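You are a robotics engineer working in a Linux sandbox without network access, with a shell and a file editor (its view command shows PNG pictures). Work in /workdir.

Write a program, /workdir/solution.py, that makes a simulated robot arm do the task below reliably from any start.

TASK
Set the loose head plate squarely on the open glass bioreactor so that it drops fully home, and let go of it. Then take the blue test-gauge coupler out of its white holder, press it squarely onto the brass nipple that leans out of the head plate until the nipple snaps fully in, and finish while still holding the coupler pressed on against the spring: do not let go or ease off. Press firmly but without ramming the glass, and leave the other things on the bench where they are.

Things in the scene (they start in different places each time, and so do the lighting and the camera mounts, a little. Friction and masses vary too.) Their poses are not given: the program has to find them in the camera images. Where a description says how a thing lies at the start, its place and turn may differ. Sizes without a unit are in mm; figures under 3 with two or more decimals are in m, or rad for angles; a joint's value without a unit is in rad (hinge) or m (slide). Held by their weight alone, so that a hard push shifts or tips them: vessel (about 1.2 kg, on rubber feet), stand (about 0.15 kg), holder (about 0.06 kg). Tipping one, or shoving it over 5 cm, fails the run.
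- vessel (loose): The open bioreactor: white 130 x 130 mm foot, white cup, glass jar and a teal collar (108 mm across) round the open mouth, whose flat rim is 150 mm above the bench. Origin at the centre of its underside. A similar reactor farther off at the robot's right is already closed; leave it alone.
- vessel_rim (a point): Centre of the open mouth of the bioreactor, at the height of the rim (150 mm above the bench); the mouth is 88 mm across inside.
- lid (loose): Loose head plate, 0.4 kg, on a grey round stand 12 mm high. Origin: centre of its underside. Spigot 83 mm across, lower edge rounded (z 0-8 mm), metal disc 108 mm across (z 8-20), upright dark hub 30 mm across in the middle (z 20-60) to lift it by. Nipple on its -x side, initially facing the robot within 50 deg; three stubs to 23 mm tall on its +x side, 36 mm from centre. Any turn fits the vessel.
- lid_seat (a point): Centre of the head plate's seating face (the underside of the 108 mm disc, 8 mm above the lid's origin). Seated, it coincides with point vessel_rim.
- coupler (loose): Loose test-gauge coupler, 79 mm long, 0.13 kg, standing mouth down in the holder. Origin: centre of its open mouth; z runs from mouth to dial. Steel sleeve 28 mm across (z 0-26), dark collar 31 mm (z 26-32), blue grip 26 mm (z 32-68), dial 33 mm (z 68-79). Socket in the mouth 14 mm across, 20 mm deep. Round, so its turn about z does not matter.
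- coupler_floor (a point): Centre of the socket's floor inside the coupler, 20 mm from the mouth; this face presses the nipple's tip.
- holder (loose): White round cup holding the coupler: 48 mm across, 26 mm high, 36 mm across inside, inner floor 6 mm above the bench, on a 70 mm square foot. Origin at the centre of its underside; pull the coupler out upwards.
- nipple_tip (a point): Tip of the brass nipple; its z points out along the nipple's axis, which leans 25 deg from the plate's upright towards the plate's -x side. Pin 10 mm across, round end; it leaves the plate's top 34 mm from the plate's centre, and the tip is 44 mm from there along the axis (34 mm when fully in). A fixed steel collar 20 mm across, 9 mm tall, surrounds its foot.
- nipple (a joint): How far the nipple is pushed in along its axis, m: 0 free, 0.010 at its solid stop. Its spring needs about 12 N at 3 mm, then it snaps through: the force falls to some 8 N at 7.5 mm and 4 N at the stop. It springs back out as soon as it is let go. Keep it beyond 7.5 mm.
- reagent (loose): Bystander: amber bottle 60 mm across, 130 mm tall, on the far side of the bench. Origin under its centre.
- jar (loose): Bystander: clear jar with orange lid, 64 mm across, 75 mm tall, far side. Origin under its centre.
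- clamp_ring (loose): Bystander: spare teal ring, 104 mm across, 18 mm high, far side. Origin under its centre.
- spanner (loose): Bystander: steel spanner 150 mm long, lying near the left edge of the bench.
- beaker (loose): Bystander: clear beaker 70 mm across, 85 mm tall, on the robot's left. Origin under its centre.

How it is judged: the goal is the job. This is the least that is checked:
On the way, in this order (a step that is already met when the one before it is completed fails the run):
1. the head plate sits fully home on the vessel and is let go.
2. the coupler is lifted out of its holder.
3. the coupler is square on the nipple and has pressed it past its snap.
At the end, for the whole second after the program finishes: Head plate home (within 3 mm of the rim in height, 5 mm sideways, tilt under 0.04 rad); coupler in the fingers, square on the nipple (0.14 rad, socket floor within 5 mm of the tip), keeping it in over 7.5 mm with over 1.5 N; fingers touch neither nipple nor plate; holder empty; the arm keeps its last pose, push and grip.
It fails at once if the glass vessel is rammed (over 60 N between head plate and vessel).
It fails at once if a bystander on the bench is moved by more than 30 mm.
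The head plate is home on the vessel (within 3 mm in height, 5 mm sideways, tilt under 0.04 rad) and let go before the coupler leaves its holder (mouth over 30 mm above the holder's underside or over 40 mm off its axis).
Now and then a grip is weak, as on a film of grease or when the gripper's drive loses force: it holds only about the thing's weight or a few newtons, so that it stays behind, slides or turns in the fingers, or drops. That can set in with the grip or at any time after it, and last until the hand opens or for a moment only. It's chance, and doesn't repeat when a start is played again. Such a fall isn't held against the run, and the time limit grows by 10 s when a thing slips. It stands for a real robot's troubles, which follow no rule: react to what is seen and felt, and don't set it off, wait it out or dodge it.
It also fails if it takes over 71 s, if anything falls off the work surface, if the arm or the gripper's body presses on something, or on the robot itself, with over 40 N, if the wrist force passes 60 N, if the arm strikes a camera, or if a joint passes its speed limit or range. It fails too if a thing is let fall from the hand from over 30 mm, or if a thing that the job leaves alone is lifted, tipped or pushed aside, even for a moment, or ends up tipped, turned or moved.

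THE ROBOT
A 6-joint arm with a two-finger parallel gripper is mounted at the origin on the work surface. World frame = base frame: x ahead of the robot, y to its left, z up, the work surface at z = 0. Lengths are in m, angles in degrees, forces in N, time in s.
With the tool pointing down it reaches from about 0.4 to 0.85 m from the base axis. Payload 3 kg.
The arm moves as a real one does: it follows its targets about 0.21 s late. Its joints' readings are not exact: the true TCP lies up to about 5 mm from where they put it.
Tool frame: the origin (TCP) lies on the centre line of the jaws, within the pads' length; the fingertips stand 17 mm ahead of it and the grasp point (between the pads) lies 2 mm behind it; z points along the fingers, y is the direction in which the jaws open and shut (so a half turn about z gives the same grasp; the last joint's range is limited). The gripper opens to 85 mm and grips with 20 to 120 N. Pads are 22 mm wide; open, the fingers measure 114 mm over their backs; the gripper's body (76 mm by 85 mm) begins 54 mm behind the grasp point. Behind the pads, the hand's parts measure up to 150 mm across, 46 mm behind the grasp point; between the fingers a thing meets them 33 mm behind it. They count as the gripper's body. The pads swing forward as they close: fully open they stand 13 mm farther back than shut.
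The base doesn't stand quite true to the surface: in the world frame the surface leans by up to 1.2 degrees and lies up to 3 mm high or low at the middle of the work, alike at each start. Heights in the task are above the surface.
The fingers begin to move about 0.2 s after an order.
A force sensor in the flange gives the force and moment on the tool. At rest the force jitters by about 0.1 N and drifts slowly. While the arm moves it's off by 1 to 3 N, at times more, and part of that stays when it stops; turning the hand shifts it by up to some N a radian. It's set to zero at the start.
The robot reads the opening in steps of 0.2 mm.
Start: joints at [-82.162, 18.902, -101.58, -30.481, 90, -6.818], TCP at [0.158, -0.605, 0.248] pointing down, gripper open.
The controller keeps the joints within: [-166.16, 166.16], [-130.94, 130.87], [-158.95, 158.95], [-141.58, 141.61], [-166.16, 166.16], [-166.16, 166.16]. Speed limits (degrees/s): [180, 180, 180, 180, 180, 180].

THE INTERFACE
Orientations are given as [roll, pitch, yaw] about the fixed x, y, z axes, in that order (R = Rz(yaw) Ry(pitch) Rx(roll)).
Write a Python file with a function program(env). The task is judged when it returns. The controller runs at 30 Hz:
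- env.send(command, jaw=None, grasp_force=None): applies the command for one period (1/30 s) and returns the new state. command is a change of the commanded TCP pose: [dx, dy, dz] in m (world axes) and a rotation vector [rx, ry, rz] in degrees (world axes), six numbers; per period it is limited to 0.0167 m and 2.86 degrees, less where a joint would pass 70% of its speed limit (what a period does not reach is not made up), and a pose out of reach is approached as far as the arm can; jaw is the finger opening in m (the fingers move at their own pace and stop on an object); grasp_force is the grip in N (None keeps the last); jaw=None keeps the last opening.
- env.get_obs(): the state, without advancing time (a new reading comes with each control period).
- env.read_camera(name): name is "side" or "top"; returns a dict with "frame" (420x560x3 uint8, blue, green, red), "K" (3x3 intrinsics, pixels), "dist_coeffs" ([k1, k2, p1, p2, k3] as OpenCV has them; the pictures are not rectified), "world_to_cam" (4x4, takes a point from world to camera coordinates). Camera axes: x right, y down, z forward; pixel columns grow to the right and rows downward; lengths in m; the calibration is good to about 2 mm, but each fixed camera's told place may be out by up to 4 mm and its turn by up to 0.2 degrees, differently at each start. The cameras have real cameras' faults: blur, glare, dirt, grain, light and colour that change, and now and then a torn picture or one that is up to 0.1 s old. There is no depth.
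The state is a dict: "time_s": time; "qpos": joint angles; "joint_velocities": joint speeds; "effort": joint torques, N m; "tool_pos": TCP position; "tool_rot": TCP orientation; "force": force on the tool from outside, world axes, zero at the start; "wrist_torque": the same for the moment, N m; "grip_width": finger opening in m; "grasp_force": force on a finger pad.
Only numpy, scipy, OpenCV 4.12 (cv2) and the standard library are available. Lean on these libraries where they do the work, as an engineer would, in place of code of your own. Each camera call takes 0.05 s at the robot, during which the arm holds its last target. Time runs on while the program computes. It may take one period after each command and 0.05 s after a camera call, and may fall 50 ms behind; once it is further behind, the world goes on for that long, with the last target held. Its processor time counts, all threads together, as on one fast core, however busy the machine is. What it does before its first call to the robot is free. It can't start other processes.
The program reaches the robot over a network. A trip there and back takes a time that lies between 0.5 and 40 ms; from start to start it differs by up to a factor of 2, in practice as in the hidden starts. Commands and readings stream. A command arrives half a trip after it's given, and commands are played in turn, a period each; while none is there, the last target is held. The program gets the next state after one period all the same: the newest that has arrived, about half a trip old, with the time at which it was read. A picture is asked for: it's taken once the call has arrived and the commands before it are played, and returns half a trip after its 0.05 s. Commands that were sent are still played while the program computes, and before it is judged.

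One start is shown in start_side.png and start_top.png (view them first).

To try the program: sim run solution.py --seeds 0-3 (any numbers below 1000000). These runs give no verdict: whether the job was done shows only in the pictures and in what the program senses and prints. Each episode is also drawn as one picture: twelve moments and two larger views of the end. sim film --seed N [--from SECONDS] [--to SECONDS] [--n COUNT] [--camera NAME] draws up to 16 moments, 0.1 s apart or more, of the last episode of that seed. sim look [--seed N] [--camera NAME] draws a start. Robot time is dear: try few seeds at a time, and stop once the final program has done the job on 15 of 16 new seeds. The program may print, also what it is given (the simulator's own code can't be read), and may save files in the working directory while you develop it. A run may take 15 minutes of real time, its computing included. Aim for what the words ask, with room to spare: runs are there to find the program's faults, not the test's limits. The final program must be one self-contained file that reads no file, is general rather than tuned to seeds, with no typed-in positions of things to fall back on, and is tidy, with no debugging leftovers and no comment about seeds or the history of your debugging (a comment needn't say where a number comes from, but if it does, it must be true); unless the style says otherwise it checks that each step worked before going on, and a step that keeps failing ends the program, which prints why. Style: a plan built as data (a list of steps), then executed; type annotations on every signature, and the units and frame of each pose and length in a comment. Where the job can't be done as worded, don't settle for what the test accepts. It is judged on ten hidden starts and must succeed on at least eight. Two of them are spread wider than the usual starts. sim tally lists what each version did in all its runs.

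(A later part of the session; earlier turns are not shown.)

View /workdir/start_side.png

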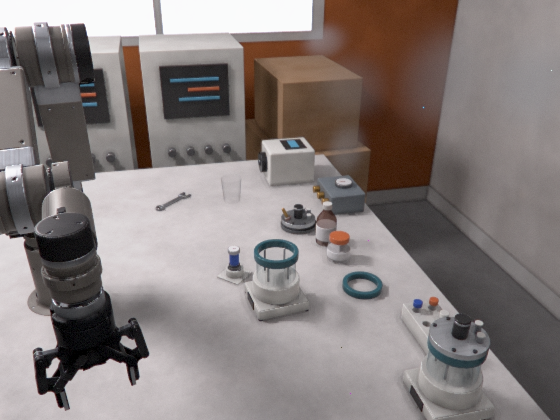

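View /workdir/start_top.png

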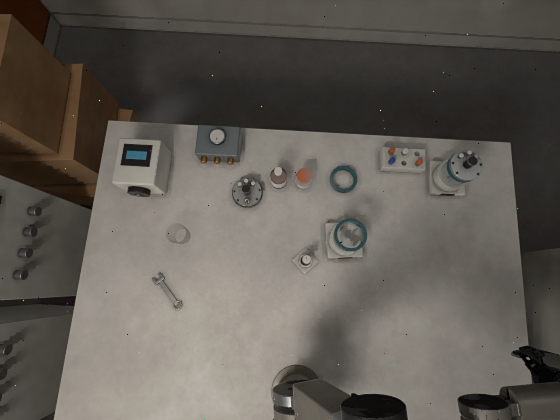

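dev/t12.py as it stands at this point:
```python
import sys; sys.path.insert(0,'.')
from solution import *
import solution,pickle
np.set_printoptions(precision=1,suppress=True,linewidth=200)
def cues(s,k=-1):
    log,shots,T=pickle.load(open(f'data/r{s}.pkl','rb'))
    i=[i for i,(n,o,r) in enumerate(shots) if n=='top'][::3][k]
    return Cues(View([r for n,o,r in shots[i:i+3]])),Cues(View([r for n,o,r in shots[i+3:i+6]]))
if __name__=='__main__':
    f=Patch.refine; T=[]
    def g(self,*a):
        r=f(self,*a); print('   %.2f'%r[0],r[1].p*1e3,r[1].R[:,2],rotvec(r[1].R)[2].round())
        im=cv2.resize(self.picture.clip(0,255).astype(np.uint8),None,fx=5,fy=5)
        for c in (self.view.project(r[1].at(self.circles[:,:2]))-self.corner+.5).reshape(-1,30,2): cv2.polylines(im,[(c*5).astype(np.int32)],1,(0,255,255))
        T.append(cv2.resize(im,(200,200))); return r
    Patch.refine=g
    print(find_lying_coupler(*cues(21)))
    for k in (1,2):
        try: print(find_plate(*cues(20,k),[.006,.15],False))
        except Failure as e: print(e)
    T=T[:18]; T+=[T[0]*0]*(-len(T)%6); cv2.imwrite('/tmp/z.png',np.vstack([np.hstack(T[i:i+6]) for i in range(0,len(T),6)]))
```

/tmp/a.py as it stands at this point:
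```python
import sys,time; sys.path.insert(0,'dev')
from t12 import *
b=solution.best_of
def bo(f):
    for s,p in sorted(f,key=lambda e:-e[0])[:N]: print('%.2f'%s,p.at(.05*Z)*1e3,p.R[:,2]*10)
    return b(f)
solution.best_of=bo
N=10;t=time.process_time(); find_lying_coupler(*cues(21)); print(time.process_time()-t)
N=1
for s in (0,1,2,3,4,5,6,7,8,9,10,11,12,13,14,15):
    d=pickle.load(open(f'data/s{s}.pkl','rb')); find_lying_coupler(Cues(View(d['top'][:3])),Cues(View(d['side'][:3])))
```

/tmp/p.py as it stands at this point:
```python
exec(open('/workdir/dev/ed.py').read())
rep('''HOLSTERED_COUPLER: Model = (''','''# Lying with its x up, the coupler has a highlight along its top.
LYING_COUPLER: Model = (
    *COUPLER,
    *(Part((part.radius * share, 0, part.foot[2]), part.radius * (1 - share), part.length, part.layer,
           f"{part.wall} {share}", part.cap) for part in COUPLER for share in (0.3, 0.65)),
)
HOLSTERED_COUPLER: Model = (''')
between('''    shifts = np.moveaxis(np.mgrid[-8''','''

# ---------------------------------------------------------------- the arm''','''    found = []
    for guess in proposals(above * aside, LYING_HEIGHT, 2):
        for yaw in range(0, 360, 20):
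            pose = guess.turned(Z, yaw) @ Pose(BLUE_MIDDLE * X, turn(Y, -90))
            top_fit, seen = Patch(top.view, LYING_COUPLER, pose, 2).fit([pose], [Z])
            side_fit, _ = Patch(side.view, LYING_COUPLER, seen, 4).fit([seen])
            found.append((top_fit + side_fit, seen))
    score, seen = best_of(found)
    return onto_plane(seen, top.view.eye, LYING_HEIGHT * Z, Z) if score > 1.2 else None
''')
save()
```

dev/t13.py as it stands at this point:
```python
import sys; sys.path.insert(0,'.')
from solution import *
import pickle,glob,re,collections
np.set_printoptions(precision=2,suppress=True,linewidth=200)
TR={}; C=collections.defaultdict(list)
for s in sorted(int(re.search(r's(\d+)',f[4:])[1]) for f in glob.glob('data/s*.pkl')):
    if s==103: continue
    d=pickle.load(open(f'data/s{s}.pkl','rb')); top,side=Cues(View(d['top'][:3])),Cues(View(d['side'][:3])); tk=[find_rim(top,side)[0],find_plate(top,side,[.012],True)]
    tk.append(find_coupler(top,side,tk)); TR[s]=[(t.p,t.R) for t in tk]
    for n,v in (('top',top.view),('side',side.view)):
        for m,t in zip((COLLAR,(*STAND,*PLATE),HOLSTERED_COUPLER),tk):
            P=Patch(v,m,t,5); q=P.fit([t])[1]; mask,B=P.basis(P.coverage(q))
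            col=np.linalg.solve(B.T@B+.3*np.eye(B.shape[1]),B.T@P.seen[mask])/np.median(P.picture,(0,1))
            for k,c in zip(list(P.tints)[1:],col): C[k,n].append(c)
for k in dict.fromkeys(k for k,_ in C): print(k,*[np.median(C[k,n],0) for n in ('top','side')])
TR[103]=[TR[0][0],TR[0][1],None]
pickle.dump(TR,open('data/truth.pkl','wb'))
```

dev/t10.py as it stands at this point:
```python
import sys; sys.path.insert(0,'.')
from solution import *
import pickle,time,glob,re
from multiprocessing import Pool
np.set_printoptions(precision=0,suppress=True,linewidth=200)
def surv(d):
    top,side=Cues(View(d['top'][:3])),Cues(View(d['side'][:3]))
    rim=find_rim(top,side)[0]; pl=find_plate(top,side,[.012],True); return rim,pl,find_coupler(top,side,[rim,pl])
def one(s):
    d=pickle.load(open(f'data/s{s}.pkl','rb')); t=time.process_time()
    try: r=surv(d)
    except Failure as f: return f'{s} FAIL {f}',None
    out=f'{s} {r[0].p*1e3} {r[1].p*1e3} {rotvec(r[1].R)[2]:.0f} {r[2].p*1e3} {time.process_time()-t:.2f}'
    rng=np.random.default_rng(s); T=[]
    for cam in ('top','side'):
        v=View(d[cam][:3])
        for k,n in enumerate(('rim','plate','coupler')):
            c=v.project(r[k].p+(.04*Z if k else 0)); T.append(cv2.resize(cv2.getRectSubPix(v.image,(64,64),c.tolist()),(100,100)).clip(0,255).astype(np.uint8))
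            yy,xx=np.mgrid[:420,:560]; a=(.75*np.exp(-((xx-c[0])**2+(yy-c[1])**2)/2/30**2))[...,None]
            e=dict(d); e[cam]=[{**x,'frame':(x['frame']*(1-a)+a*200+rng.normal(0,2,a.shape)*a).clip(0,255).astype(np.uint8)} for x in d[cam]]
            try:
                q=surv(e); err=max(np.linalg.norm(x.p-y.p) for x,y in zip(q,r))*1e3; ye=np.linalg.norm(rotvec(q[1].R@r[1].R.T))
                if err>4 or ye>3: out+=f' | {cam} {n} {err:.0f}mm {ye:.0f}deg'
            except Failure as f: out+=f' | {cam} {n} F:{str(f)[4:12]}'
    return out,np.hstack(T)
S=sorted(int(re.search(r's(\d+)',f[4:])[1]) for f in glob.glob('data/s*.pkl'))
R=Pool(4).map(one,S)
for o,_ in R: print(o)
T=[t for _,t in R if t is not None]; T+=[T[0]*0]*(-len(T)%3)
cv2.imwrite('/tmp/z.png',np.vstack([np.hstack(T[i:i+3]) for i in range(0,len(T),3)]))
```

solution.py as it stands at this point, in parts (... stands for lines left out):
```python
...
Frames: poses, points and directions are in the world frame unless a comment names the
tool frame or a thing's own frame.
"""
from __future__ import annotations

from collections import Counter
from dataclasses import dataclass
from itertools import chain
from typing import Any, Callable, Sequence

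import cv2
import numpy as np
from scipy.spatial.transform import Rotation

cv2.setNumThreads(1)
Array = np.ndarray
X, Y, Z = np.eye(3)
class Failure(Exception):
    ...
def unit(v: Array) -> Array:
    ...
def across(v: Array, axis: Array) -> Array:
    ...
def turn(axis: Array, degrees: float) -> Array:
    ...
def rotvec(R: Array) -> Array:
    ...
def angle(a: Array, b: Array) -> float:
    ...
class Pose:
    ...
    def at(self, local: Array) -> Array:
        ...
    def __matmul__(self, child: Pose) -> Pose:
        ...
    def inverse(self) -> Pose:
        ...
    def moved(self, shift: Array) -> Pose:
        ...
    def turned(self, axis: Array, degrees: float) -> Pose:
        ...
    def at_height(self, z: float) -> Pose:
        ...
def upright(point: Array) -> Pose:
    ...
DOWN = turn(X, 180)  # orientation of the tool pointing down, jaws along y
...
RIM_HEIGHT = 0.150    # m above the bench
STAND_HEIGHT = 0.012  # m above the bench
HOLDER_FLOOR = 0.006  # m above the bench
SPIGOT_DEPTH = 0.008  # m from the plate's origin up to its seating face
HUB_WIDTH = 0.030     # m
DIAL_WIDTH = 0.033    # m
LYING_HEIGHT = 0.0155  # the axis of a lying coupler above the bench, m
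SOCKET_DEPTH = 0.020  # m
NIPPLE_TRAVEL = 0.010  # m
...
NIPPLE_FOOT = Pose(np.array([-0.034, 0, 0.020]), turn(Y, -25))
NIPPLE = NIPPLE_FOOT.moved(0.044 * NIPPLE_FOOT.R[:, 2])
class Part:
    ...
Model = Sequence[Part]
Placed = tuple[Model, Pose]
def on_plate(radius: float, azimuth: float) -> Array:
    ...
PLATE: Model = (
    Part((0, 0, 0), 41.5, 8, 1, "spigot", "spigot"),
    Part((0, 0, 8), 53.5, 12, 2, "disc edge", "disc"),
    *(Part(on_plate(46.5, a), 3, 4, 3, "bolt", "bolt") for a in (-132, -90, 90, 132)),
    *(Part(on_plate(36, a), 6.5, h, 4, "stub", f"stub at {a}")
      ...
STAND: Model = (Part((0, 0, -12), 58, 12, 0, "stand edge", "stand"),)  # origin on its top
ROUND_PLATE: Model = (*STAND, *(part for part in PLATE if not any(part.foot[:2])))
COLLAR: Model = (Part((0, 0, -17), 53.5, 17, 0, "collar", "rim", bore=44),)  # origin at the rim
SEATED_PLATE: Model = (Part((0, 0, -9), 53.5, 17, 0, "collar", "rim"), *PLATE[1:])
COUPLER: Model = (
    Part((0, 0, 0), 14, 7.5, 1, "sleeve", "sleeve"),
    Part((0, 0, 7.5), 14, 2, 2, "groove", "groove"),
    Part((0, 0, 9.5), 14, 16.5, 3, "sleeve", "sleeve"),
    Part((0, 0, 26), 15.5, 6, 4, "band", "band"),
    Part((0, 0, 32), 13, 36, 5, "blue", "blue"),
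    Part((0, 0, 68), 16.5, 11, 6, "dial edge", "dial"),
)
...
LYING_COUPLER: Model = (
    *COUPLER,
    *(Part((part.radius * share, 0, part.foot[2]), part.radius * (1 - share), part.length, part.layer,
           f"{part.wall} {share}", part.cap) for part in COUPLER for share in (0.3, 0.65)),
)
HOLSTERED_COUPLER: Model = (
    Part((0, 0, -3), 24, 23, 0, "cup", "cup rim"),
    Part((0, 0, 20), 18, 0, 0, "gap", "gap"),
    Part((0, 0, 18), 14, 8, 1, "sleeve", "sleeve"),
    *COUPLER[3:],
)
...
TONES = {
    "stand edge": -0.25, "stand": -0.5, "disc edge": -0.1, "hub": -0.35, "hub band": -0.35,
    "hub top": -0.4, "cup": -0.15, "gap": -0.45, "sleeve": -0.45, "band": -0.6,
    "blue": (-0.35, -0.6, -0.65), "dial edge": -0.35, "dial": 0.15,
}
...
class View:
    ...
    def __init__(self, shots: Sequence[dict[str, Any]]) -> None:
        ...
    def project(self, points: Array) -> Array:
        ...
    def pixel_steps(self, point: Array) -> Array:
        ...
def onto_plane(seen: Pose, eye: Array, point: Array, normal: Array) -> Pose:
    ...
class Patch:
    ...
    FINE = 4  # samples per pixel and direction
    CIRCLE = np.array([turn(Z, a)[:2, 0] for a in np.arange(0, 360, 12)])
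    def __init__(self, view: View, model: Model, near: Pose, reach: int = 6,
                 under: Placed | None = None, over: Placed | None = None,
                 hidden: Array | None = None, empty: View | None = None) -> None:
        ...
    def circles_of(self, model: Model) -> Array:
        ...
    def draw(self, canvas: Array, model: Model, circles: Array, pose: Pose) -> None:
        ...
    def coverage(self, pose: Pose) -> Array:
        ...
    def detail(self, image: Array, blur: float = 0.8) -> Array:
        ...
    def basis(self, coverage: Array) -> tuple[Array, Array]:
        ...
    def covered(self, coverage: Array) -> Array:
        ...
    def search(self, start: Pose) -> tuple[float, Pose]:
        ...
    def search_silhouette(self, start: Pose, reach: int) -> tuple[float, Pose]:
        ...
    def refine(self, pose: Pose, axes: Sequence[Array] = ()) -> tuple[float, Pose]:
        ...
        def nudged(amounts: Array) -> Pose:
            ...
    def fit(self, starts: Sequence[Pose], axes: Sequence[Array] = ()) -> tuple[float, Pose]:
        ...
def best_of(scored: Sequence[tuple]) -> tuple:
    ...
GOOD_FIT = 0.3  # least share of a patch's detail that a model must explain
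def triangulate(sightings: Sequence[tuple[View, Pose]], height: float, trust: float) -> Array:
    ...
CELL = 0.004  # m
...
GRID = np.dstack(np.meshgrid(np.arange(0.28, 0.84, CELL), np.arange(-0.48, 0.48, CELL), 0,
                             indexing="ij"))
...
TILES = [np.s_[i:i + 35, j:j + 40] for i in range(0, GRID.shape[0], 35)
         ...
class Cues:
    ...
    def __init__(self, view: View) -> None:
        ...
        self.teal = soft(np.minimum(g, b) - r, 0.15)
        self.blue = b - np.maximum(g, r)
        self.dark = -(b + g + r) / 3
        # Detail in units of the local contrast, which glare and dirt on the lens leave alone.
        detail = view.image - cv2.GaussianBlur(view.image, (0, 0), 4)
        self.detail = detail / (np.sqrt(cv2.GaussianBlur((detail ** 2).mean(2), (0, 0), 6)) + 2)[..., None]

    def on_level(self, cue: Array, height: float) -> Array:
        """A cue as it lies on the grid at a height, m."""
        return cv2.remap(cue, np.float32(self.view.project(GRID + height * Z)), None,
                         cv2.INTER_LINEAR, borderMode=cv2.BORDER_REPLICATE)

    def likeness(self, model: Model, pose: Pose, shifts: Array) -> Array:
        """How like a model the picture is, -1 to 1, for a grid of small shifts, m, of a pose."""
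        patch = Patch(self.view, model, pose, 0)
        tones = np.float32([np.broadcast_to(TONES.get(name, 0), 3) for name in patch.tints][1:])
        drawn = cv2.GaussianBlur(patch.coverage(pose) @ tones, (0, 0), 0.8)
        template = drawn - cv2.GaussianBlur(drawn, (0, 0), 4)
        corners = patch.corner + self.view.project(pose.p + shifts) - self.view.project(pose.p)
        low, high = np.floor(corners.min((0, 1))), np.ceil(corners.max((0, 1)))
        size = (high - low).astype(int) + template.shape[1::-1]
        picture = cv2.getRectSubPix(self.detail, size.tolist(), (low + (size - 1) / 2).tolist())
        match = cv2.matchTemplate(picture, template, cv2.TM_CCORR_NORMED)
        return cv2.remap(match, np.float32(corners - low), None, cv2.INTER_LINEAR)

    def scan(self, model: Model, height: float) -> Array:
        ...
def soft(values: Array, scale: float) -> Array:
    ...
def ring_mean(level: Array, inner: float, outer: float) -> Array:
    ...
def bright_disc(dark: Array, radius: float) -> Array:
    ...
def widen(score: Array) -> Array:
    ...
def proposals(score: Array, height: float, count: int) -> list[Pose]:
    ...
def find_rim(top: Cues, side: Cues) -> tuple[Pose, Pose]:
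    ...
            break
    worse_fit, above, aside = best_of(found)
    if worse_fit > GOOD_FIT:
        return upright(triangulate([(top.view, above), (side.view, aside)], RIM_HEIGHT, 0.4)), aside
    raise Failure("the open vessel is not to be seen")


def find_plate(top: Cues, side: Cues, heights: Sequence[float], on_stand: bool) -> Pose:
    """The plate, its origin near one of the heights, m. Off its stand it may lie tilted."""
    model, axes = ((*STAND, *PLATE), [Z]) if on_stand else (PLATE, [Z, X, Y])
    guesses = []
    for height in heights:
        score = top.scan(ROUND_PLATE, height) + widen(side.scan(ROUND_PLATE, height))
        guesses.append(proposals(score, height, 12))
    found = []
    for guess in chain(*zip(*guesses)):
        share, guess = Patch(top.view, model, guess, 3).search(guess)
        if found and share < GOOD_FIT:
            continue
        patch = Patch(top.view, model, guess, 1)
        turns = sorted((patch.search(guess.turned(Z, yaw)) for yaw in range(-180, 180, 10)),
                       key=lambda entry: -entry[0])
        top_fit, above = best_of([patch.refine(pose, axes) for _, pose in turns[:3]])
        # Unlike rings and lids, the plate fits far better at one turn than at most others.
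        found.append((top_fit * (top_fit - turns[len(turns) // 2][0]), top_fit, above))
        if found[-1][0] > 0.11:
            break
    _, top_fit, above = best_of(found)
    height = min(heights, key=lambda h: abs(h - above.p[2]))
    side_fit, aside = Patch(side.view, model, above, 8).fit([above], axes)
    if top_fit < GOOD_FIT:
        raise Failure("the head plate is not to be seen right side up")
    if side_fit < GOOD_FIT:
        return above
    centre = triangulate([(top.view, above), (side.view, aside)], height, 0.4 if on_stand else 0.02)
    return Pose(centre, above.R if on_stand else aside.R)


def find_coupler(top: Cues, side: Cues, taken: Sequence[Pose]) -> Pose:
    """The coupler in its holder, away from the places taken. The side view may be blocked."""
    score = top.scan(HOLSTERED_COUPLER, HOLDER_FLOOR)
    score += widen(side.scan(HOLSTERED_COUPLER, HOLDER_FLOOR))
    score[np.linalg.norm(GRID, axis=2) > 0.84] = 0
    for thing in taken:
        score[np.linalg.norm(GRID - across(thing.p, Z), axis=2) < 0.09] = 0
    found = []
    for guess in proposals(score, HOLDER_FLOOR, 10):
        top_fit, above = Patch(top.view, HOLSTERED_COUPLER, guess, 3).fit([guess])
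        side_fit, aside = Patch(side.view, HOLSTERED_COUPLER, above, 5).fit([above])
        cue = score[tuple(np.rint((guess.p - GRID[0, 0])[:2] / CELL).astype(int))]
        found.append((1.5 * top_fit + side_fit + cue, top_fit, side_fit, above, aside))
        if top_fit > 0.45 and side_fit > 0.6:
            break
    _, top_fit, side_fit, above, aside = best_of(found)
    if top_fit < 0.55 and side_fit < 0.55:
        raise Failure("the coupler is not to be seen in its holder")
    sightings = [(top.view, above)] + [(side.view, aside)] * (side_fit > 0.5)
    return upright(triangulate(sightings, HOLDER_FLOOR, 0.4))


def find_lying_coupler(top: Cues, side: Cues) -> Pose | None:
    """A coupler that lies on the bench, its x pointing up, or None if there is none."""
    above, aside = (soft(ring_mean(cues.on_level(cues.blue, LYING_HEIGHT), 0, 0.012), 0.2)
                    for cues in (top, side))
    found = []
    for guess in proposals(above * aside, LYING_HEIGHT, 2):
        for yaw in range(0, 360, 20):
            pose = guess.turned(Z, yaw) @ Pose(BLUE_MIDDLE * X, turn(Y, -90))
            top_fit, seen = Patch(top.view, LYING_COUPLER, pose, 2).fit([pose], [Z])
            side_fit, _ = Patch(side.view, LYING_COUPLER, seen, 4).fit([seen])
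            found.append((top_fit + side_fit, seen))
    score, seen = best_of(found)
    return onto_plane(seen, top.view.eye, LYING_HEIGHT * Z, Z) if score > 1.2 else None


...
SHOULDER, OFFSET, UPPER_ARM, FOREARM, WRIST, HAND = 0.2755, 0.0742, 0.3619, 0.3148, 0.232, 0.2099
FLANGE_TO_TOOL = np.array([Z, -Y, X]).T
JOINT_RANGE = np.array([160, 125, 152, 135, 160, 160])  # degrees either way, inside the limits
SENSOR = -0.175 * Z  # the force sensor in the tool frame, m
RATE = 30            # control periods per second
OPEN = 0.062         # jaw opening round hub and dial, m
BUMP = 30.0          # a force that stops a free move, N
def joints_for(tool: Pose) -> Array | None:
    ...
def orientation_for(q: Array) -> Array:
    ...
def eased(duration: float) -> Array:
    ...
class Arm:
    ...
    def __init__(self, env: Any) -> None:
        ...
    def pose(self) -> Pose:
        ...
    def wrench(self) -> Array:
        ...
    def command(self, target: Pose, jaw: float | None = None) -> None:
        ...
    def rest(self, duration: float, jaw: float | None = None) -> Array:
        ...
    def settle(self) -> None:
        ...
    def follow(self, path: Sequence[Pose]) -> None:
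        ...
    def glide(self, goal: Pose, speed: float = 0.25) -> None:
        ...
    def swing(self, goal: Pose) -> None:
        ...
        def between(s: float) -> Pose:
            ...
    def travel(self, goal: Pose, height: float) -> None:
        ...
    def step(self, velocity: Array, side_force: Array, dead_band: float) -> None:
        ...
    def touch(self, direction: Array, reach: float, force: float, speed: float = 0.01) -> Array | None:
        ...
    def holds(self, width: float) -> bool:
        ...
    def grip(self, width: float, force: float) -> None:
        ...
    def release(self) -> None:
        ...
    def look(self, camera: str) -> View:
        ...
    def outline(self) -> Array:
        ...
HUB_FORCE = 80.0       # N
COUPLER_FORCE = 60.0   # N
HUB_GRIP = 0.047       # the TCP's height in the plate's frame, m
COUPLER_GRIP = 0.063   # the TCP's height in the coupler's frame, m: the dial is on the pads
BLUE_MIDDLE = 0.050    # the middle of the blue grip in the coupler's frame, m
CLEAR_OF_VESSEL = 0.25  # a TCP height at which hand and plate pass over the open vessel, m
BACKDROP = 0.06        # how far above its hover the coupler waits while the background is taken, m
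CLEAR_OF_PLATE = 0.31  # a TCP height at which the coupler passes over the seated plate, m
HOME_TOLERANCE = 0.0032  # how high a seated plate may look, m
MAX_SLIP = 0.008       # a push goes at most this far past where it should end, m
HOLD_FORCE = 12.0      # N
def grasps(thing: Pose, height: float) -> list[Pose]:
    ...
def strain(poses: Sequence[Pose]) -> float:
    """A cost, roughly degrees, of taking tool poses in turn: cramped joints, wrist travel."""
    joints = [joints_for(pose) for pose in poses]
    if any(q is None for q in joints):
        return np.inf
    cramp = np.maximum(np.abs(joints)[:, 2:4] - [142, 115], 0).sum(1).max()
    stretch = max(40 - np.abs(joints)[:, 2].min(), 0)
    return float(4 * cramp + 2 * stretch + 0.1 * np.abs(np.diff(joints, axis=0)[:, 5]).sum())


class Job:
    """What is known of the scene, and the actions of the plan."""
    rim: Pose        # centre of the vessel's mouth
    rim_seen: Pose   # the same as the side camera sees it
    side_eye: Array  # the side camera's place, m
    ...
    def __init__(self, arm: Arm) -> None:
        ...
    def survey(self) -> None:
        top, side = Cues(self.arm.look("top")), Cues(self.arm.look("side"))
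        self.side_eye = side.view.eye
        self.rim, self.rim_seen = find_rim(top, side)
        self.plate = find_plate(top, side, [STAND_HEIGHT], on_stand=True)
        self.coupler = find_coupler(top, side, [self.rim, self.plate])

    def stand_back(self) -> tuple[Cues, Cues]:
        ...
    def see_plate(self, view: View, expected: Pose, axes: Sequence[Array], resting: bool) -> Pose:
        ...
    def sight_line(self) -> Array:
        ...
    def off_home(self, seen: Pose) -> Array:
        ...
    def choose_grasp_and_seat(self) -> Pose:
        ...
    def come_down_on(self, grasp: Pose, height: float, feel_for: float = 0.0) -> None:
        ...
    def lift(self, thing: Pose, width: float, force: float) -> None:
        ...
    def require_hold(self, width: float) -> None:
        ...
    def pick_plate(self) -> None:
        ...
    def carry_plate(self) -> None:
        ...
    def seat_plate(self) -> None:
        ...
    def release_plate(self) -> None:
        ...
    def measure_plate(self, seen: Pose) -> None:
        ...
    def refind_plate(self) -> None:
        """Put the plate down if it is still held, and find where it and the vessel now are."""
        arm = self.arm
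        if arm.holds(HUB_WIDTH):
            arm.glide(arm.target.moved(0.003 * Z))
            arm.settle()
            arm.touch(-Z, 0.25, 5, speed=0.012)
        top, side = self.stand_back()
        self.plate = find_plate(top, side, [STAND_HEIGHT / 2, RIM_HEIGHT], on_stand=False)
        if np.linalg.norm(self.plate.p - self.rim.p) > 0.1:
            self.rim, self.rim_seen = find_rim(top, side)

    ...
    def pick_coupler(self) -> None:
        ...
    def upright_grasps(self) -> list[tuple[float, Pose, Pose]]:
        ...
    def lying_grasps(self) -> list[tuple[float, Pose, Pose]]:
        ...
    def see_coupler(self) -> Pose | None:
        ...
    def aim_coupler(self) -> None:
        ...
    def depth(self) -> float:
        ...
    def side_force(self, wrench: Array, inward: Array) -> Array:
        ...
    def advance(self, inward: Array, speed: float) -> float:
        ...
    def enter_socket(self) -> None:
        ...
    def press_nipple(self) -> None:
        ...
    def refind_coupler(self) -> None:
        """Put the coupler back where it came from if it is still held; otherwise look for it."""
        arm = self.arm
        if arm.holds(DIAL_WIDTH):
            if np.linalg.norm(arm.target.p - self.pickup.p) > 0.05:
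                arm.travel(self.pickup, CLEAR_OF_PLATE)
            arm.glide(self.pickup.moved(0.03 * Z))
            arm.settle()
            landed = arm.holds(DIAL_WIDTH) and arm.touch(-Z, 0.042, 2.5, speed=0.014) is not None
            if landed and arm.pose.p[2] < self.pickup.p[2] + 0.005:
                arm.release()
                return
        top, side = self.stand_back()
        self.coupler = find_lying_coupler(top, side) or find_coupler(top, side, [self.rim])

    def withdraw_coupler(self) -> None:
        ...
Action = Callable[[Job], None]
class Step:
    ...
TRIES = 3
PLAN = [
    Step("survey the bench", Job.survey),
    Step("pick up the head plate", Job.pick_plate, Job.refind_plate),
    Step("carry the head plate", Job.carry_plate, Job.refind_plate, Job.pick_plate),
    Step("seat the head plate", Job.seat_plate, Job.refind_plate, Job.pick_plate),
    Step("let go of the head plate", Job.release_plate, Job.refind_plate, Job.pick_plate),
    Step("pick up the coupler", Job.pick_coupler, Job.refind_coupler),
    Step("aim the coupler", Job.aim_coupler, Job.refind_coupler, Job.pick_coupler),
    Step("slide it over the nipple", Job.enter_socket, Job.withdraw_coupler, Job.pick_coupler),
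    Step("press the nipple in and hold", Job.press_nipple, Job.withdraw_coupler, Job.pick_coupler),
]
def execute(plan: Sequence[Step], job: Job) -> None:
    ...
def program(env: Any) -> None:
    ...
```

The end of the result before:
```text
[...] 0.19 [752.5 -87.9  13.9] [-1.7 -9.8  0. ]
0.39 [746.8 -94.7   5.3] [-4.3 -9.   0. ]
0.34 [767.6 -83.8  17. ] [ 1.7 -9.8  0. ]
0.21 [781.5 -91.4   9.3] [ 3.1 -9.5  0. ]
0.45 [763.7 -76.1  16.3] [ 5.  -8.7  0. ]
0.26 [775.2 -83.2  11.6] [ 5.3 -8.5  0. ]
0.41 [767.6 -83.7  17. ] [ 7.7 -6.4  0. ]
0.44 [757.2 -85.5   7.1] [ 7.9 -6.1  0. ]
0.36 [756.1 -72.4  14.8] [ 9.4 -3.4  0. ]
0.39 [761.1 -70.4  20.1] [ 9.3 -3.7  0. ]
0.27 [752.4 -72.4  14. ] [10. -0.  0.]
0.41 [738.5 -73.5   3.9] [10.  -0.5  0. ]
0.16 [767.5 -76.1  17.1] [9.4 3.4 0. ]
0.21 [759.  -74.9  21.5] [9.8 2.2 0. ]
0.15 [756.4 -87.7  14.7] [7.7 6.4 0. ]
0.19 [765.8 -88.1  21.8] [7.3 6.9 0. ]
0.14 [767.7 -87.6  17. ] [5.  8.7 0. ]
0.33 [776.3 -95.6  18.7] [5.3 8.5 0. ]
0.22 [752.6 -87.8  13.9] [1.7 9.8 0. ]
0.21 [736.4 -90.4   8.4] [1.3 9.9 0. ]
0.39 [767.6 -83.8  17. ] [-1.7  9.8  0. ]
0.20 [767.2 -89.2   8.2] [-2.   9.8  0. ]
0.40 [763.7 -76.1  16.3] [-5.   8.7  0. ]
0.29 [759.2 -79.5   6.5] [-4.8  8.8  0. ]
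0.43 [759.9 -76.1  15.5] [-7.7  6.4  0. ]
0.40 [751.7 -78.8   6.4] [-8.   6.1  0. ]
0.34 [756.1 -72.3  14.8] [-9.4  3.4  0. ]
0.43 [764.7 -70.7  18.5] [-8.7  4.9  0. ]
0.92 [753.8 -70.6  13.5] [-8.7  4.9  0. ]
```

```bash
cd /workdir && cat > /tmp/p.py <<'E'
exec(open('/workdir/dev/ed.py').read())
between('''# Lying with its x up''','''HOLSTERED_COUPLER: Model''','')
between('''def find_lying_coupler''','''

# ---------------------------------------------------------------- the arm''','''def find_lying_coupler(top: Cues, side: Cues, top_before: Cues) -> Pose | None:
    """A coupler that lies where nothing blue lay before, its x pointing up, or None."""
    blue = ring_mean(top.on_level(top.blue - np.maximum(top_before.blue, 0), LYING_HEIGHT), 0, 0.014)
    if blue.max() < 0.12:
        return None
    middle, found = proposals(blue, LYING_HEIGHT, 1)[0], []
    for yaw in range(0, 360, 15):
        pose = middle.turned(Z, yaw) @ Pose(BLUE_MIDDLE * X, turn(Y, -90))
        top_fit, seen = Patch(top.view, COUPLER, pose, 2).refine(pose, [Z])
        seen = onto_plane(seen, top.view.eye, LYING_HEIGHT * Z, Z)
        side_fit, _ = Patch(side.view, COUPLER, seen, 4).fit([seen])
        strayed = np.linalg.norm(seen.at(BLUE_MIDDLE * Z) - middle.p)
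        found.append((top_fit + side_fit - strayed / 0.05, seen))
    seen = best_of(found)[1]
    # Both ways round fit much alike, but the band is darker than the dial.
    ways = [seen, seen @ Pose(2 * BLUE_MIDDLE * Z, turn(X, 180))]
    bands = [top.view.project(way.at(0.028 * Z + 0.01 * X)).tolist() for way in ways]
    return ways[np.argmax([cv2.getRectSubPix(top.dark, (1, 1), band) for band in bands])]
''')
rep('''        self.side_eye = side.view.eye
''','''        self.first_top, self.side_eye = top, side.view.eye
''')
rep('''    side_eye: Array  #''','''    first_top: Cues  # the bench from above before anything was moved
    side_eye: Array  #''')
rep('''        self.coupler = find_lying_coupler(top, side) or find_coupler(top, side, [self.rim])''','''        self.coupler = (find_lying_coupler(top, side, self.first_top)
                        or find_coupler(top, side, [self.rim]))''')
save()
E
python3 /tmp/p.py; cat > /tmp/a.py <<'E'
import sys,time; sys.path.insert(0,'dev')
from t12 import *
t=time.process_time(); top,side=cues(21); tb=cues(21,0)[0]; p=find_lying_coupler(top,side,tb); print(p.at(.05*Z)*1e3,p.R[:,2]*10,time.process_time()-t)
for top,tb in ((top,tb),(cues(20)[0],cues(20,0)[0]),(cues(20,1)[0],cues(20,0)[0])):
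  print(ring_mean(top.on_level(top.blue - np.maximum(tb.blue, 0), LYING_HEIGHT), 0, 0.014).max())
top=cues(21)[0]
print([round(float(cv2.getRectSubPix(top.dark,(1,1),top.view.project(p.at(z*Z+.01*X)).tolist())[0,0]),2) for z in np.arange(0.0,.1,.004)])
E
OMP_NUM_THREADS=1 python3 /tmp/a.py
```

```text
[ 457.1 -155.5   15.5] [ 9.8 -1.8  0. ] 0.81608697
0.5289617
0.08635132
0.09357551
[0.23, 0.38, 0.45, 0.46, 0.35, 0.31, 0.27, 0.59, 0.72, 0.69, 0.69, 0.67, 0.65, 0.63, 0.65, 0.69, 1.07, 0.86, 0.4, 0.27, 0.23, 0.59, 0.42, 0.19, 0.4]
```

```bash
cd /workdir && cat > /tmp/p.py <<'E'
exec(open('/workdir/dev/ed.py').read())
between('''def find_lying_coupler''','''

# ---------------------------------------------------------------- the arm''','''def find_lying_coupler(top: Cues, top_before: Cues) -> Pose | None:
    """A coupler that lies where nothing blue lay before, its x pointing up, or None."""
    blue = top.blue - np.maximum(top_before.blue, 0)
    level = top.on_level(blue, LYING_HEIGHT)
    score = ring_mean(level, 0, 0.014)
    if score.max() < 0.16:
        return None
    near = np.linalg.norm(GRID - proposals(score, 0, 1)[0].p, axis=2) < 0.03
    middle = np.average(GRID[near], axis=0, weights=np.maximum(level[near] - score.max() / 3, 0))
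    # Points on the blue grip and on the dark band at its mouth end; coupler frame, m.
    grip, band = (np.dstack(np.meshgrid(0, np.linspace(-0.012, 0.012, 9), np.linspace(*span, 12), indexing="ij"))
                  .reshape(-1) for span in ((0.033, 0.067), (0.026, 0.032)))
    poses = [upright(middle + LYING_HEIGHT * Z).turned(Z, yaw) @ Pose(BLUE_MIDDLE * X, turn(Y, -90))
             for yaw in range(0, 360, 5)]
    return max(poses, key=lambda pose: top.sample(blue, pose.at(grip)).mean() + 0.2 * top.sample(top.dark, pose.at(band)).mean())
''')
between('''    grip, band = (np.dstack''','''    poses = [''','''    grip, band = (np.linspace(start, end, 12)[:, None, None] * Z + np.outer(np.arange(-4, 5), 0.003 * Y)
                  for start, end in ((0.033, 0.067), (0.026, 0.032)))
''')
between('''    def on_level(self''','''    def likeness''','''    def sample(self, cue: Array, points: Array) -> Array:
        """A cue at a grid of points, m."""
        return cv2.remap(cue, np.float32(self.view.project(points)), None, cv2.INTER_LINEAR,
                         borderMode=cv2.BORDER_REPLICATE)

    def on_level(self, cue: Array, height: float) -> Array:
        """A cue as it lies over the bench at a height, m."""
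        return self.sample(cue, GRID + height * Z)

''')
rep('''(find_lying_coupler(top, side, self.first_top)
                        or find_coupler(top, side, [self.rim]))''','find_lying_coupler(top, self.first_top) or find_coupler(top, side, [self.rim])')
save()
E
python3 /tmp/p.py; sed -i 's/find_lying_coupler(top,side,tb)/find_lying_coupler(top,tb)/' /tmp/a.py; python3 /tmp/a.py
cat > /tmp/b.py <<'E'
import sys,time,glob,re; sys.path.insert(0,'dev')
from t12 import *
src=open('solution.py').read().replace("    _, top_fit, above = best_of(found)\n    height","    c, top_fit, above = best_of(found)\n    height").replace("    if top_fit < GOOD_FIT:\n        raise Failure(\"the head plate is not to be seen right","    print('c %.3f top %.2f side %.2f n %d'%(c,top_fit,side_fit,len(found)),above.p*1e3,rotvec(above.R),aside.p*1e3,rotvec(aside.R))\n    if top_fit < GOOD_FIT:\n        raise Failure(\"the head plate is not to be seen right")
open('/tmp/sol2.py','w').write(src); sys.path.insert(0,'/tmp'); import sol2
for k in (1,2): sol2.find_plate(*cues(20,k),[.006,.15],False)
for f in sorted(glob.glob('data/s*.pkl')):
    d=pickle.load(open(f,'rb')); print(f[5:-4],end=' '); sol2.find_plate(Cues(View(d['top'][:3])),Cues(View(d['side'][:3])),[.006,.15],False)
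E
OMP_NUM_THREADS=1 python3 /tmp/b.py
```

```text
[ 454.3 -154.    15.5] [-9.7  2.6  0. ] 0.17752986199999987
0.5289617
0.08635132
0.09357551
[0.34, 0.43, 0.46, 0.8, 0.36, 0.33, 0.4, 0.78, 1.05, 0.79, 0.65, 0.62, 0.63, 0.64, 0.65, 0.63, 0.66, 0.51, 0.16, 0.16, 0.33, 0.64, 0.48, 0.35, 0.16]
c 0.126 top 0.83 side 0.12 n 2 [ 455.  -248.9  148.7] [  2.9   5.5 -76.3] [ 457.3 -248.3  150.8] [  9.6   5.8 -75.3]
c 0.121 top 0.54 side 0.31 n 3 [501.3 230.2   4.3] [ 7.4 23.3 93.7] [490.9 242.9  23.7] [ 3.9 23.4 94.5]
s0 c 0.078 top 0.56 side 0.63 n 4 [ 626.2 -232.6    5.6] [ -1.2  -2.4 -52.4] [ 625.5 -233.3    4. ] [ -0.4  -1.8 -53.8]
s1 c 0.161 top 0.55 side 0.66 n 1 [584.8 229.    5.3] [ 1.4  4.7 15.2] [595.7 225.6   4. ] [-1.5  0.4 13.3]
s10 c 0.242 top 0.65 side 0.68 n 1 [530.9 198.4   5.8] [ -8.7  -2.  -15.6] [524.  203.8  12.7] [ -1.8   0.2 -15.2]
s100 c 0.133 top 0.57 side 0.67 n 1 [601.  324.    5.4] [-7.5  2.8 -3.4] [601.1 326.1   9.4] [-2.7  0.4 -7. ]
s101 c 0.114 top 0.52 side 0.64 n 1 [ 552.  -260.3    6.1] [ 4.6 -1.4 -8.2] [ 551.4 -262.8    1.3] [-0.6  0.3 -6.7]
s102 c 0.078 top 0.61 side 0.59 n 3 [ 491.4 -326.     6.7] [  0.3   0.1 -41.2] [ 487.9 -328.7    0.4] [ -0.1  -1.  -38.1]
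s103 c 0.089 top 0.56 side 0.65 n 4 [ 515.  -342.     5.9] [10.9 -3.2 30.9] [ 514.3 -345.5   -1. ] [ 1.2 -0.4 33.8]
s104 c 0.100 top 0.52 side 0.68 n 3 [549.8 348.9   5.6] [-8.6  2.3 14.2] [548.2 351.4   9.3] [-3.1  1.1  9.3]
s105 c 0.082 top 0.57 side 0.38 n 3 [ 577.5 -173.7    4.7] [10.   5.3 40.8] [ 581.8 -177.     0.5] [ 6.2  0.9 44. ]
s106 c 0.100 top 0.50 side 0.65 n 2 [ 605.6 -240.4    5.6] [  1.8   3.2 -47.9] [ 609.8 -242.8    3.4] [ -0.5  -1.5 -49.1]
s107 c 0.177 top 0.58 side 0.68 n 1 [571.2 217.8   5.8] [ -3.4  -1.4 -32.9] [565.4 219.2   6.2] [ -2.2  -0.4 -34.4]
s108 c 0.095 top 0.56 side 0.56 n 6 [ 561.6 -363.8    5.6] [ 9.2  0.3 14.3] [ 570.6 -366.3    5.1] [ 2.  -2.1 19.1]
s109 c 0.091 top 0.58 side 0.68 n 4 [595.  233.6   5.9] [-2.9  2.4 -4.6] [595.4 237.8  13.7] [-2.5  0.6 -6.3]
s11 c 0.078 top 0.49 side 0.70 n 4 [624.4 281.9   5.1] [-5.2  3.8 -1.2] [631.8 285.3  14. ] [-2.4  0.6 -7.2]
s110 c 0.092 top 0.60 side 0.58 n 5 [ 635.7 -284.2    5.9] [  0.3   1.6 -37.6] [ 639.6 -284.2    7.7] [ -0.    0.2 -33.3]
s111 c 0.110 top 0.55 side 0.59 n 5 [ 605.  -340.8    5.3] [ 9.3 -2.4 -4.2] [ 610.5 -341.9    5.9] [-0.5  0.2  3.6]
s112 c 0.057 top 0.55 side 0.26 n 2 [ 711.7 -164.4    4.5] [ 8.7 -4.  29.7] [ 717.8 -175.8  -13.2] [ 3.6 -5.5 32.1]
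s113 c 0.233 top 0.60 side 0.63 n 1 [508.  272.5   5.9] [-7.7 -4.  20.1] [496.6 276.5   8.1] [-1.9  0.7 21.3]
s114 c 0.157 top 0.47 side 0.66 n 1 [ 470.9 -191.6    6.5] [  5.9   0.1 -49.6] [ 471.  -190.6    8.4] [  0.4  -1.6 -50.7]
s115 c 0.109 top 0.58 side 0.65 n 2 [559.2 193.5   5.9] [ -2.1   0.6 -27.3] [566.7 192.    6.4] [ -1.2  -1.  -27.2]
s116 c 0.122 top 0.59 side 0.64 n 1 [ 490.9 -238.1    5.8] [  0.4   1.9 -55.3] [ 499.  -240.8    4.3] [  0.1  -0.9 -56.2]
s117 c 0.151 top 0.64 side 0.64 n 1 [ 640.3 -177.9    6.1] [-0.  -1.5  0.1] [ 646.7 -179.7    5.5] [-0.9 -0.6 -0.3]
s118 c 0.107 top 0.53 side 0.62 n 5 [623.9 248.4   5.1] [-8.7  3.8  7.1] [633.8 249.9  12.2] [-4.   0.4  0.7]
s119 c 0.099 top 0.65 side 0.42 n 3 [ 783.  -107.8    3. ] [  8.5   4.4 -16.6] [ 787.6 -114.6   -7.5] [  7.8  -3.5 -14.9]
s12 c 0.093 top 0.61 side 0.53 n 3 [ 621.8 -159.6    6.4] [ 0.1 -0.5 25.8] [ 620.9 -159.4    6.4] [-0.2  0.4 24.8]
s120 c 0.118 top 0.41 side 0.21 n 3 [ 731.2 -303.8  147.5] [-16.4  -0.6  11.9] [ 748.4 -311.7  141.2] [-16.2  -2.6  13.5]
s121 c 0.118 top 0.64 side 0.63 n 1 [638.4 109.    5.7] [ 0.1 -0.8 27.1] [638.6 112.4  12. ] [-2.1  0.2 28.4]
s122 c 0.103 top 0.63 side 0.63 n 3 [536.8 195.5   6.2] [ 0.8 -0.5 -2.6] [544.3 194.1   7.1] [-1.7 -1.1 -3.1]
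s123 c 0.126 top 0.42 side 0.18 n 5 [ 800.  -355.    10.1] [ 10.1 -19.1 -30.9] [ 802.4 -351.1   18. ] [ 26.5 -27.1 -31. ]
s13 c 0.104 top 0.37 side 0.13 n 4 [ 736.1 -305.5  150.7] [-0.8 -3.   0.8] [ 749.  -305.9  156. ] [-2.9  1.  11.9]
s14 c 0.109 top 0.55 side 0.32 n 4 [270.9 360.  148.4] [  -6.3    3.7 -108. ] [249.9 361.7 141.8] [  -6.2   -0.2 -106.7]
s15 c 0.161 top 0.69 side 0.53 n 1 [ 477.4 -238.1    6.3] [-0.1 -1.2 23.5] [ 477.1 -239.8    3. ] [-0.4 -0.7 22.4]
s17 c 0.096 top 0.46 side 0.68 n 2 [ 425.  -287.5    6.3] [  9.5  -2.4 -15.6] [ 427.6 -292.6   -1.9] [  1.   -0.6 -14.6]
s2 c 0.091 top 0.52 side 0.20 n 3 [ 597.2 -220.3  149.3] [  0.1  -2.2 -34.3] [ 597.7 -209.9  167.5] [  1.7  -3.4 -39.8]
s3 c 0.162 top 0.55 side 0.73 n 1 [ 606.7 -267.7    5.8] [ 2.4  3.6 14. ] [ 609.9 -268.7    5.4] [ 0.5 -1.5 15. ]
s4 c 0.078 top 0.54 side 0.69 n 3 [603.3 206.9   5.8] [ -2.6   2.6 -18.7] [603.9 207.6   7.2] [ -1.7   0.4 -20.7]
s5 c 0.162 top 0.56 side 0.57 n 1 [533.3 225.2   5.5] [ -6.4  -1.7 -11.5] [529.6 228.5  10. ] [ -8.6   0.3 -14.7]
s6 c 0.113 top 0.54 side 0.62 n 1 [ 693.7 -133.5    5.6] [ 1.9  3.6 19.5] [ 701.8 -133.    10.1] [-0.5  0.1 21.5]
s7 c 0.067 top 0.59 side 0.42 n 4 [584.8 273.5 148.2] [-3.9 -0.4 -1.9] [585.6 262.5 128.7] [-8.1  0.5 -3. ]
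s8 c 0.126 top 0.58 side 0.62 n 1 [ 603.1 -187.9    5.7] [  9.8   0.4 -28.8] [ 603.7 -190.7    0.8] [ -0.9   0.6 -25.2]
s9 c 0.098 top 0.50 side 0.64 n 3 [ 655.8 -237.1    6. ] [  4.6  -2.2 -53.7] [ 648.5 -236.5    3.8] [ -0.4  -1.  -56. ]
```

```bash
cd /workdir && cat > /tmp/p.py <<'E'
exec(open('/workdir/dev/ed.py').read())
between('''def find_plate(''','''def find_coupler(''','''def fit_plate(top: View, side: View, model: Model, guess: Pose,
              axes: Sequence[Array]) -> tuple[float, Pose]:
    """A merit and the pose of the plate near a guess, at any yaw, turning it about `axes`."""
    guess = Patch(top, model, guess, 3).search(guess)[1]
    patch = Patch(top, model, guess, 1)
    turns = sorted((patch.search(guess.turned(Z, yaw)) for yaw in range(-180, 180, 10)),
                   key=lambda entry: -entry[0])
    top_fit, above = best_of([patch.refine(pose, [Z]) for _, pose in turns[:3]])
    side_fit, aside = Patch(side, model, above, 8).fit([above], axes)
    # Unlike rings and lids, the plate fits far better at one turn than at most others.
    merit = side_fit + 3 * top_fit * (top_fit - turns[len(turns) // 2][0])
    if side_fit < GOOD_FIT:
        return merit, above
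    if angle(aside.R[:, 2], Z) > 3:
        above = patch.refine(Pose(above.p, aside.R), [Z])[1]
    return merit, Pose(triangulate([(top, above), (side, aside)], guess.p[2], 0.4), above.R)


def find_plate(top: Cues, side: Cues, rim: Pose | None = None) -> Pose:
    """The plate on its stand or, given the rim, lying anyhow on the vessel or the bench."""
    model, height, axes = (PLATE, 0.0, [Z, X, Y]) if rim else ((*STAND, *PLATE), STAND_HEIGHT, [Z])
    score = top.scan(ROUND_PLATE, height) + widen(side.scan(ROUND_PLATE, height))
    found = []
    for guess in [rim] * bool(rim) + proposals(score, height, 5):
        found.append(fit_plate(top.view, side.view, model, guess, axes))
        if found[-1][0] > 0.9:
            break
    merit, plate = best_of(found)
    if merit < (0.75 if rim else 0.5):
        raise Failure("the head plate is not to be seen right side up")
    return plate


''')
rep('find_plate(top, side, [STAND_HEIGHT], on_stand=True)','find_plate(top, side)')
rep('find_plate(top, side, [STAND_HEIGHT / 2, RIM_HEIGHT], on_stand=False)','find_plate(top, side, self.rim)')
rep('from itertools import chain\n','')
save()
E
python3 /tmp/p.py; sed -i 's/find_plate(top,side,\[.012\],True)/find_plate(top,side)/' dev/t10.py
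cat > /tmp/b.py <<'E'
import sys,time,glob,re; sys.path.insert(0,'dev')
from t12 import *
from multiprocessing import Pool
f=solution.fit_plate; L=[]
def g(*a): r=f(*a); L.append(round(r[0],2)); return r
solution.fit_plate=g
def one(c):
    o=''
    for rim in (None,find_rim(*c)[0]):
        L.clear()
        try: p=find_plate(*c,rim); o+=f'{p.p*1e3} {rotvec(p.R)} {np.round(L,2)*100} | '
        except Failure: o+=f'FAIL {np.round(L,2)*100} | '
    return o
for k in (1,2): print(one(cues(20,k)))
def two(f): d=pickle.load(open(f,'rb')); return f[5:-4]+' '+one((Cues(View(d['top'][:3])),Cues(View(d['side'][:3]))))
for o in Pool(4).map(two,sorted(glob.glob('data/s*.pkl'))): print(o)
E
OMP_NUM_THREADS=1 python3 /tmp/b.py;  OMP_NUM_THREADS=1 python3 dev/t10.py | grep -E '\||FAIL'
```

```text
[ 737.8 -195.6   -2.6] [  -0.    -0.  -122.5] [62. 45. 28. 40. 40.] | FAIL [57. 52. 65. 35. 42. 30.] | 
[ 737.9 -195.5   -2.7] [  -0.    -0.  -121.9] [68. 44. 29. 40. 43.] | FAIL [60. 52. 67. 28. 35. 41.] | 
s0 [ 625.  -234.2    7.9] [  0.    0.  -53.6] [123.] | [ 626.1 -231.8    1.7] [  0.    0.  -52.1] [47. 86. 53. 37. 35. 29.] | 
s1 [592.2 227.6   6.9] [ 0.   0.  13.3] [136.] | [592.5 228.7   0.8] [ 0.   0.  15.2] [ 26. 100.] | 
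s10 [527.7 204.7  12.7] [  0.    0.  -16.1] [147.] | [527.1 206.    7.5] [  0.    0.  -14.6] [ 18. 121.] | 
s100 [602.4 329.2  10.5] [ 0.   0.  -5.6] [132.] | [601.9 328.7   5.4] [ 0.   0.  -0.7] [21. 96.] | 
s101 [ 550.9 -264.6    6.5] [ 0.   0.  -8.4] [122.] | [ 551.5 -263.8    1.5] [ 0.   0.  -8.7] [ 59. 103.] | 
s102 [ 488.4 -325.4    3.4] [  0.   0. -39.] [91.] | [ 490.  -327.8    0.2] [  0.    0.  -40.5] [59. 81. 59. 47. 23. 26.] | 
s103 [ 514.1 -353.     7.7] [ 0.   0.  34.4] [113.] | [ 514.3 -349.1    1.5] [ 0.   0.  28.1] [54. 79. 45. 44. 36. 27.] | 
s104 [550.3 355.9   9.9] [ 0.   0.  10.4] [140.] | [551.  359.    3.5] [ 0.   0.  10.4] [24. 95.] | 
s105 [ 583.8 -181.6    5.4] [ 0.   0.  45.9] [123.] | [ 583.7 -178.5    0.2] [ 0.   0.  39.2] [47. 76. 46. 30. 37. 28.] | 
s106 [ 608.1 -244.     7.7] [  0.    0.  -48.6] [132.] | [ 608.8 -242.6    2.1] [  0.    0.  -47.7] [65. 96.] | 
s107 [569.  219.8   9.1] [  0.    0.  -33.8] [138.] | [568.7 221.7   3.5] [  0.   0. -33.] [ 33. 119.] | 
s108 [ 565.8 -372.8   10.3] [ 0.   0.  19.4] [114.] | FAIL [51. 73. 39. 49. 51. 38.] | 
s109 [595.9 235.3  14.9] [ 0.   0.  -5.4] [132.] | [595.5 237.1   8.8] [ 0.   0.  -4.2] [23. 86. 30. 55. 77. 44.] | 
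s11 [629.8 287.1  13.6] [ 0.   0.  -6.6] [148.] | [629.  285.6   8.3] [0.  0.  0.6] [22. 92.] | 
s110 [ 637.4 -283.7    9.2] [  0.   0. -36.] [108.] | [ 638.4 -283.7    4.3] [  0.    0.  -36.7] [58. 90. 59. 32. 53. 40.] | 
s111 [ 606.5 -349.    12.4] [0.  0.  2.1] [112.] | [ 606.6 -344.6    4.9] [ 0.   0.  -7.9] [54. 81. 57. 53. 23. 52.] | 
s112 [583.6 288.    7.7] [ 0.  0. 38.] [112.] | [584.6 290.9   1.9] [ 0.   0.  38.3] [29. 76. 43. 22. 37. 40.] | 
s113 [502.  277.6  10.1] [ 0.   0.  21.4] [145.] | [501.1 279.4   4.2] [ 0.   0.  20.8] [ 35. 120.] | 
s114 [ 468.9 -194.4   11.9] [  0.    0.  -49.5] [138.] | [ 470.2 -193.1    6.5] [  0.   0. -50.] [59. 96.] | 
s115 [563.5 193.5   8.1] [  0.    0.  -27.3] [112.] | [564.  195.2   2.8] [  0.    0.  -27.3] [50. 95.] | 
s116 [ 495.5 -242.3    8. ] [  0.    0.  -56.1] [146.] | [ 495.8 -239.2    1.7] [  0.    0.  -54.7] [47. 97.] | 
s117 [ 642.9 -179.6    8. ] [0.  0.  0.1] [120.] | [ 643.9 -178.5    2.7] [0.  0.  0.1] [ 51. 107.] | 
s118 [630.6 254.4  11.4] [0.  0.  3.6] [140.] | [629.6 251.9   7.2] [ -4.   -0.2 -35.5] [19. 81. 57. 21. 20. 28.] | 
s119 [569.1 269.5  12.2] [ 0.  0. 20.] [145.] | [569.  271.3   6.9] [ 0.   0.  20.1] [23. 82. 77. 22. 17. 25.] | 
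s12 [ 620.8 -160.7    8.9] [ 0.   0.  25.1] [97.] | [ 621.9 -159.2    3.8] [ 0.   0.  25.2] [51. 86. 58. 59. 33. 59.] | 
s120 [644.1 209.7   9. ] [ 0.   0.  10.9] [133.] | [644.  210.1   2.9] [-3.   2.  10.5] [34. 89. 21. 11. 21. 20.] | 
s121 [637.2 109.3  14.1] [ 0.   0.  27.3] [114.] | [638.3 111.    8.2] [ 0.   0.  27.1] [ 33. 102.] | 
s122 [539.4 194.3   9.2] [ 0.   0.  -2.5] [116.] | [541.4 196.3   3.9] [ 0.   0.  -2.4] [35. 98.] | 
s123 [ 477.8 -223.2    6.8] [  0.   0. -29.] [102.] | FAIL [65. 71. 36. 27. 32. 43.] | 
s13 [521.9 307.5   9.6] [ 0.   0.  46.1] [117.] | [523.4 312.1   4.1] [ 0.   0.  46.4] [30. 82. 47. 19. 35. 44.] | 
s14 [ 502.2 -156.9    6. ] [  0.    0.  -27.9] [123.] | [ 502.2 -154.1    0. ] [  0.   0. -28.] [54. 79. 51. 40. 37. 29.] | 
s15 [ 476.6 -240.4    6.3] [ 0.   0.  22.9] [109.] | [ 477.5 -239.     1.5] [ 0.   0.  22.9] [ 59. 102.] | 
s17 [ 424.6 -296.7    5. ] [  0.    0.  -15.6] [126.] | [ 424.9 -294.8   -0.4] [  0.    0.  -18.1] [56. 90. 55. 28. 32. 31.] | 
s2 [ 627.7 -256.1   11.6] [  0.    0.  -32.7] [134.] | [ 627.9 -252.2    5.1] [  0.    0.  -36.3] [72. 88. 43. 45. 27. 39.] | 
s3 [ 608.5 -269.6    8. ] [ 0.   0.  14.9] [136.] | [ 610.  -268.4    3.1] [ 0.   0.  14.6] [ 50. 117.] | 
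s4 [605.  208.7   9.4] [  0.    0.  -20.7] [127.] | [605.6 209.9   3.6] [  0.    0.  -20.1] [23. 91.] | 
s5 [531.1 229.4  12.9] [  0.    0.  -12.1] [116.] | [531.6 231.5   7.2] [  0.    0.  -11.2] [ 22. 103.] | 
s6 [ 698.6 -134.7   12.1] [ 0.   0.  21.3] [132.] | [ 698.7 -132.7    5.8] [ 0.   0.  18.1] [62. 87. 34. 30. 40. 45.] | 
s7 [ 584.  -145.4   10.2] [  0.    0.  -32.5] [116.] | FAIL [55. 67. 38. 47. 29. 27.] | 
s8 [ 603.1 -196.5    8.3] [  0.    0.  -26.8] [101.] | [ 602.6 -193.4    1.8] [  0.    0.  -30.4] [50. 83. 64. 38. 56. 54.] | 
s9 [ 651.  -240.2    9.6] [  0.    0.  -56.6] [123.] | [ 651.3 -237.7    3.4] [  0.    0.  -54.8] [66. 92.] | 
115 [ 594. -218.  144.] [564. 194.   8.] -27 [540.  48.   1.] 0.73 | side coupler 7mm 0deg
```

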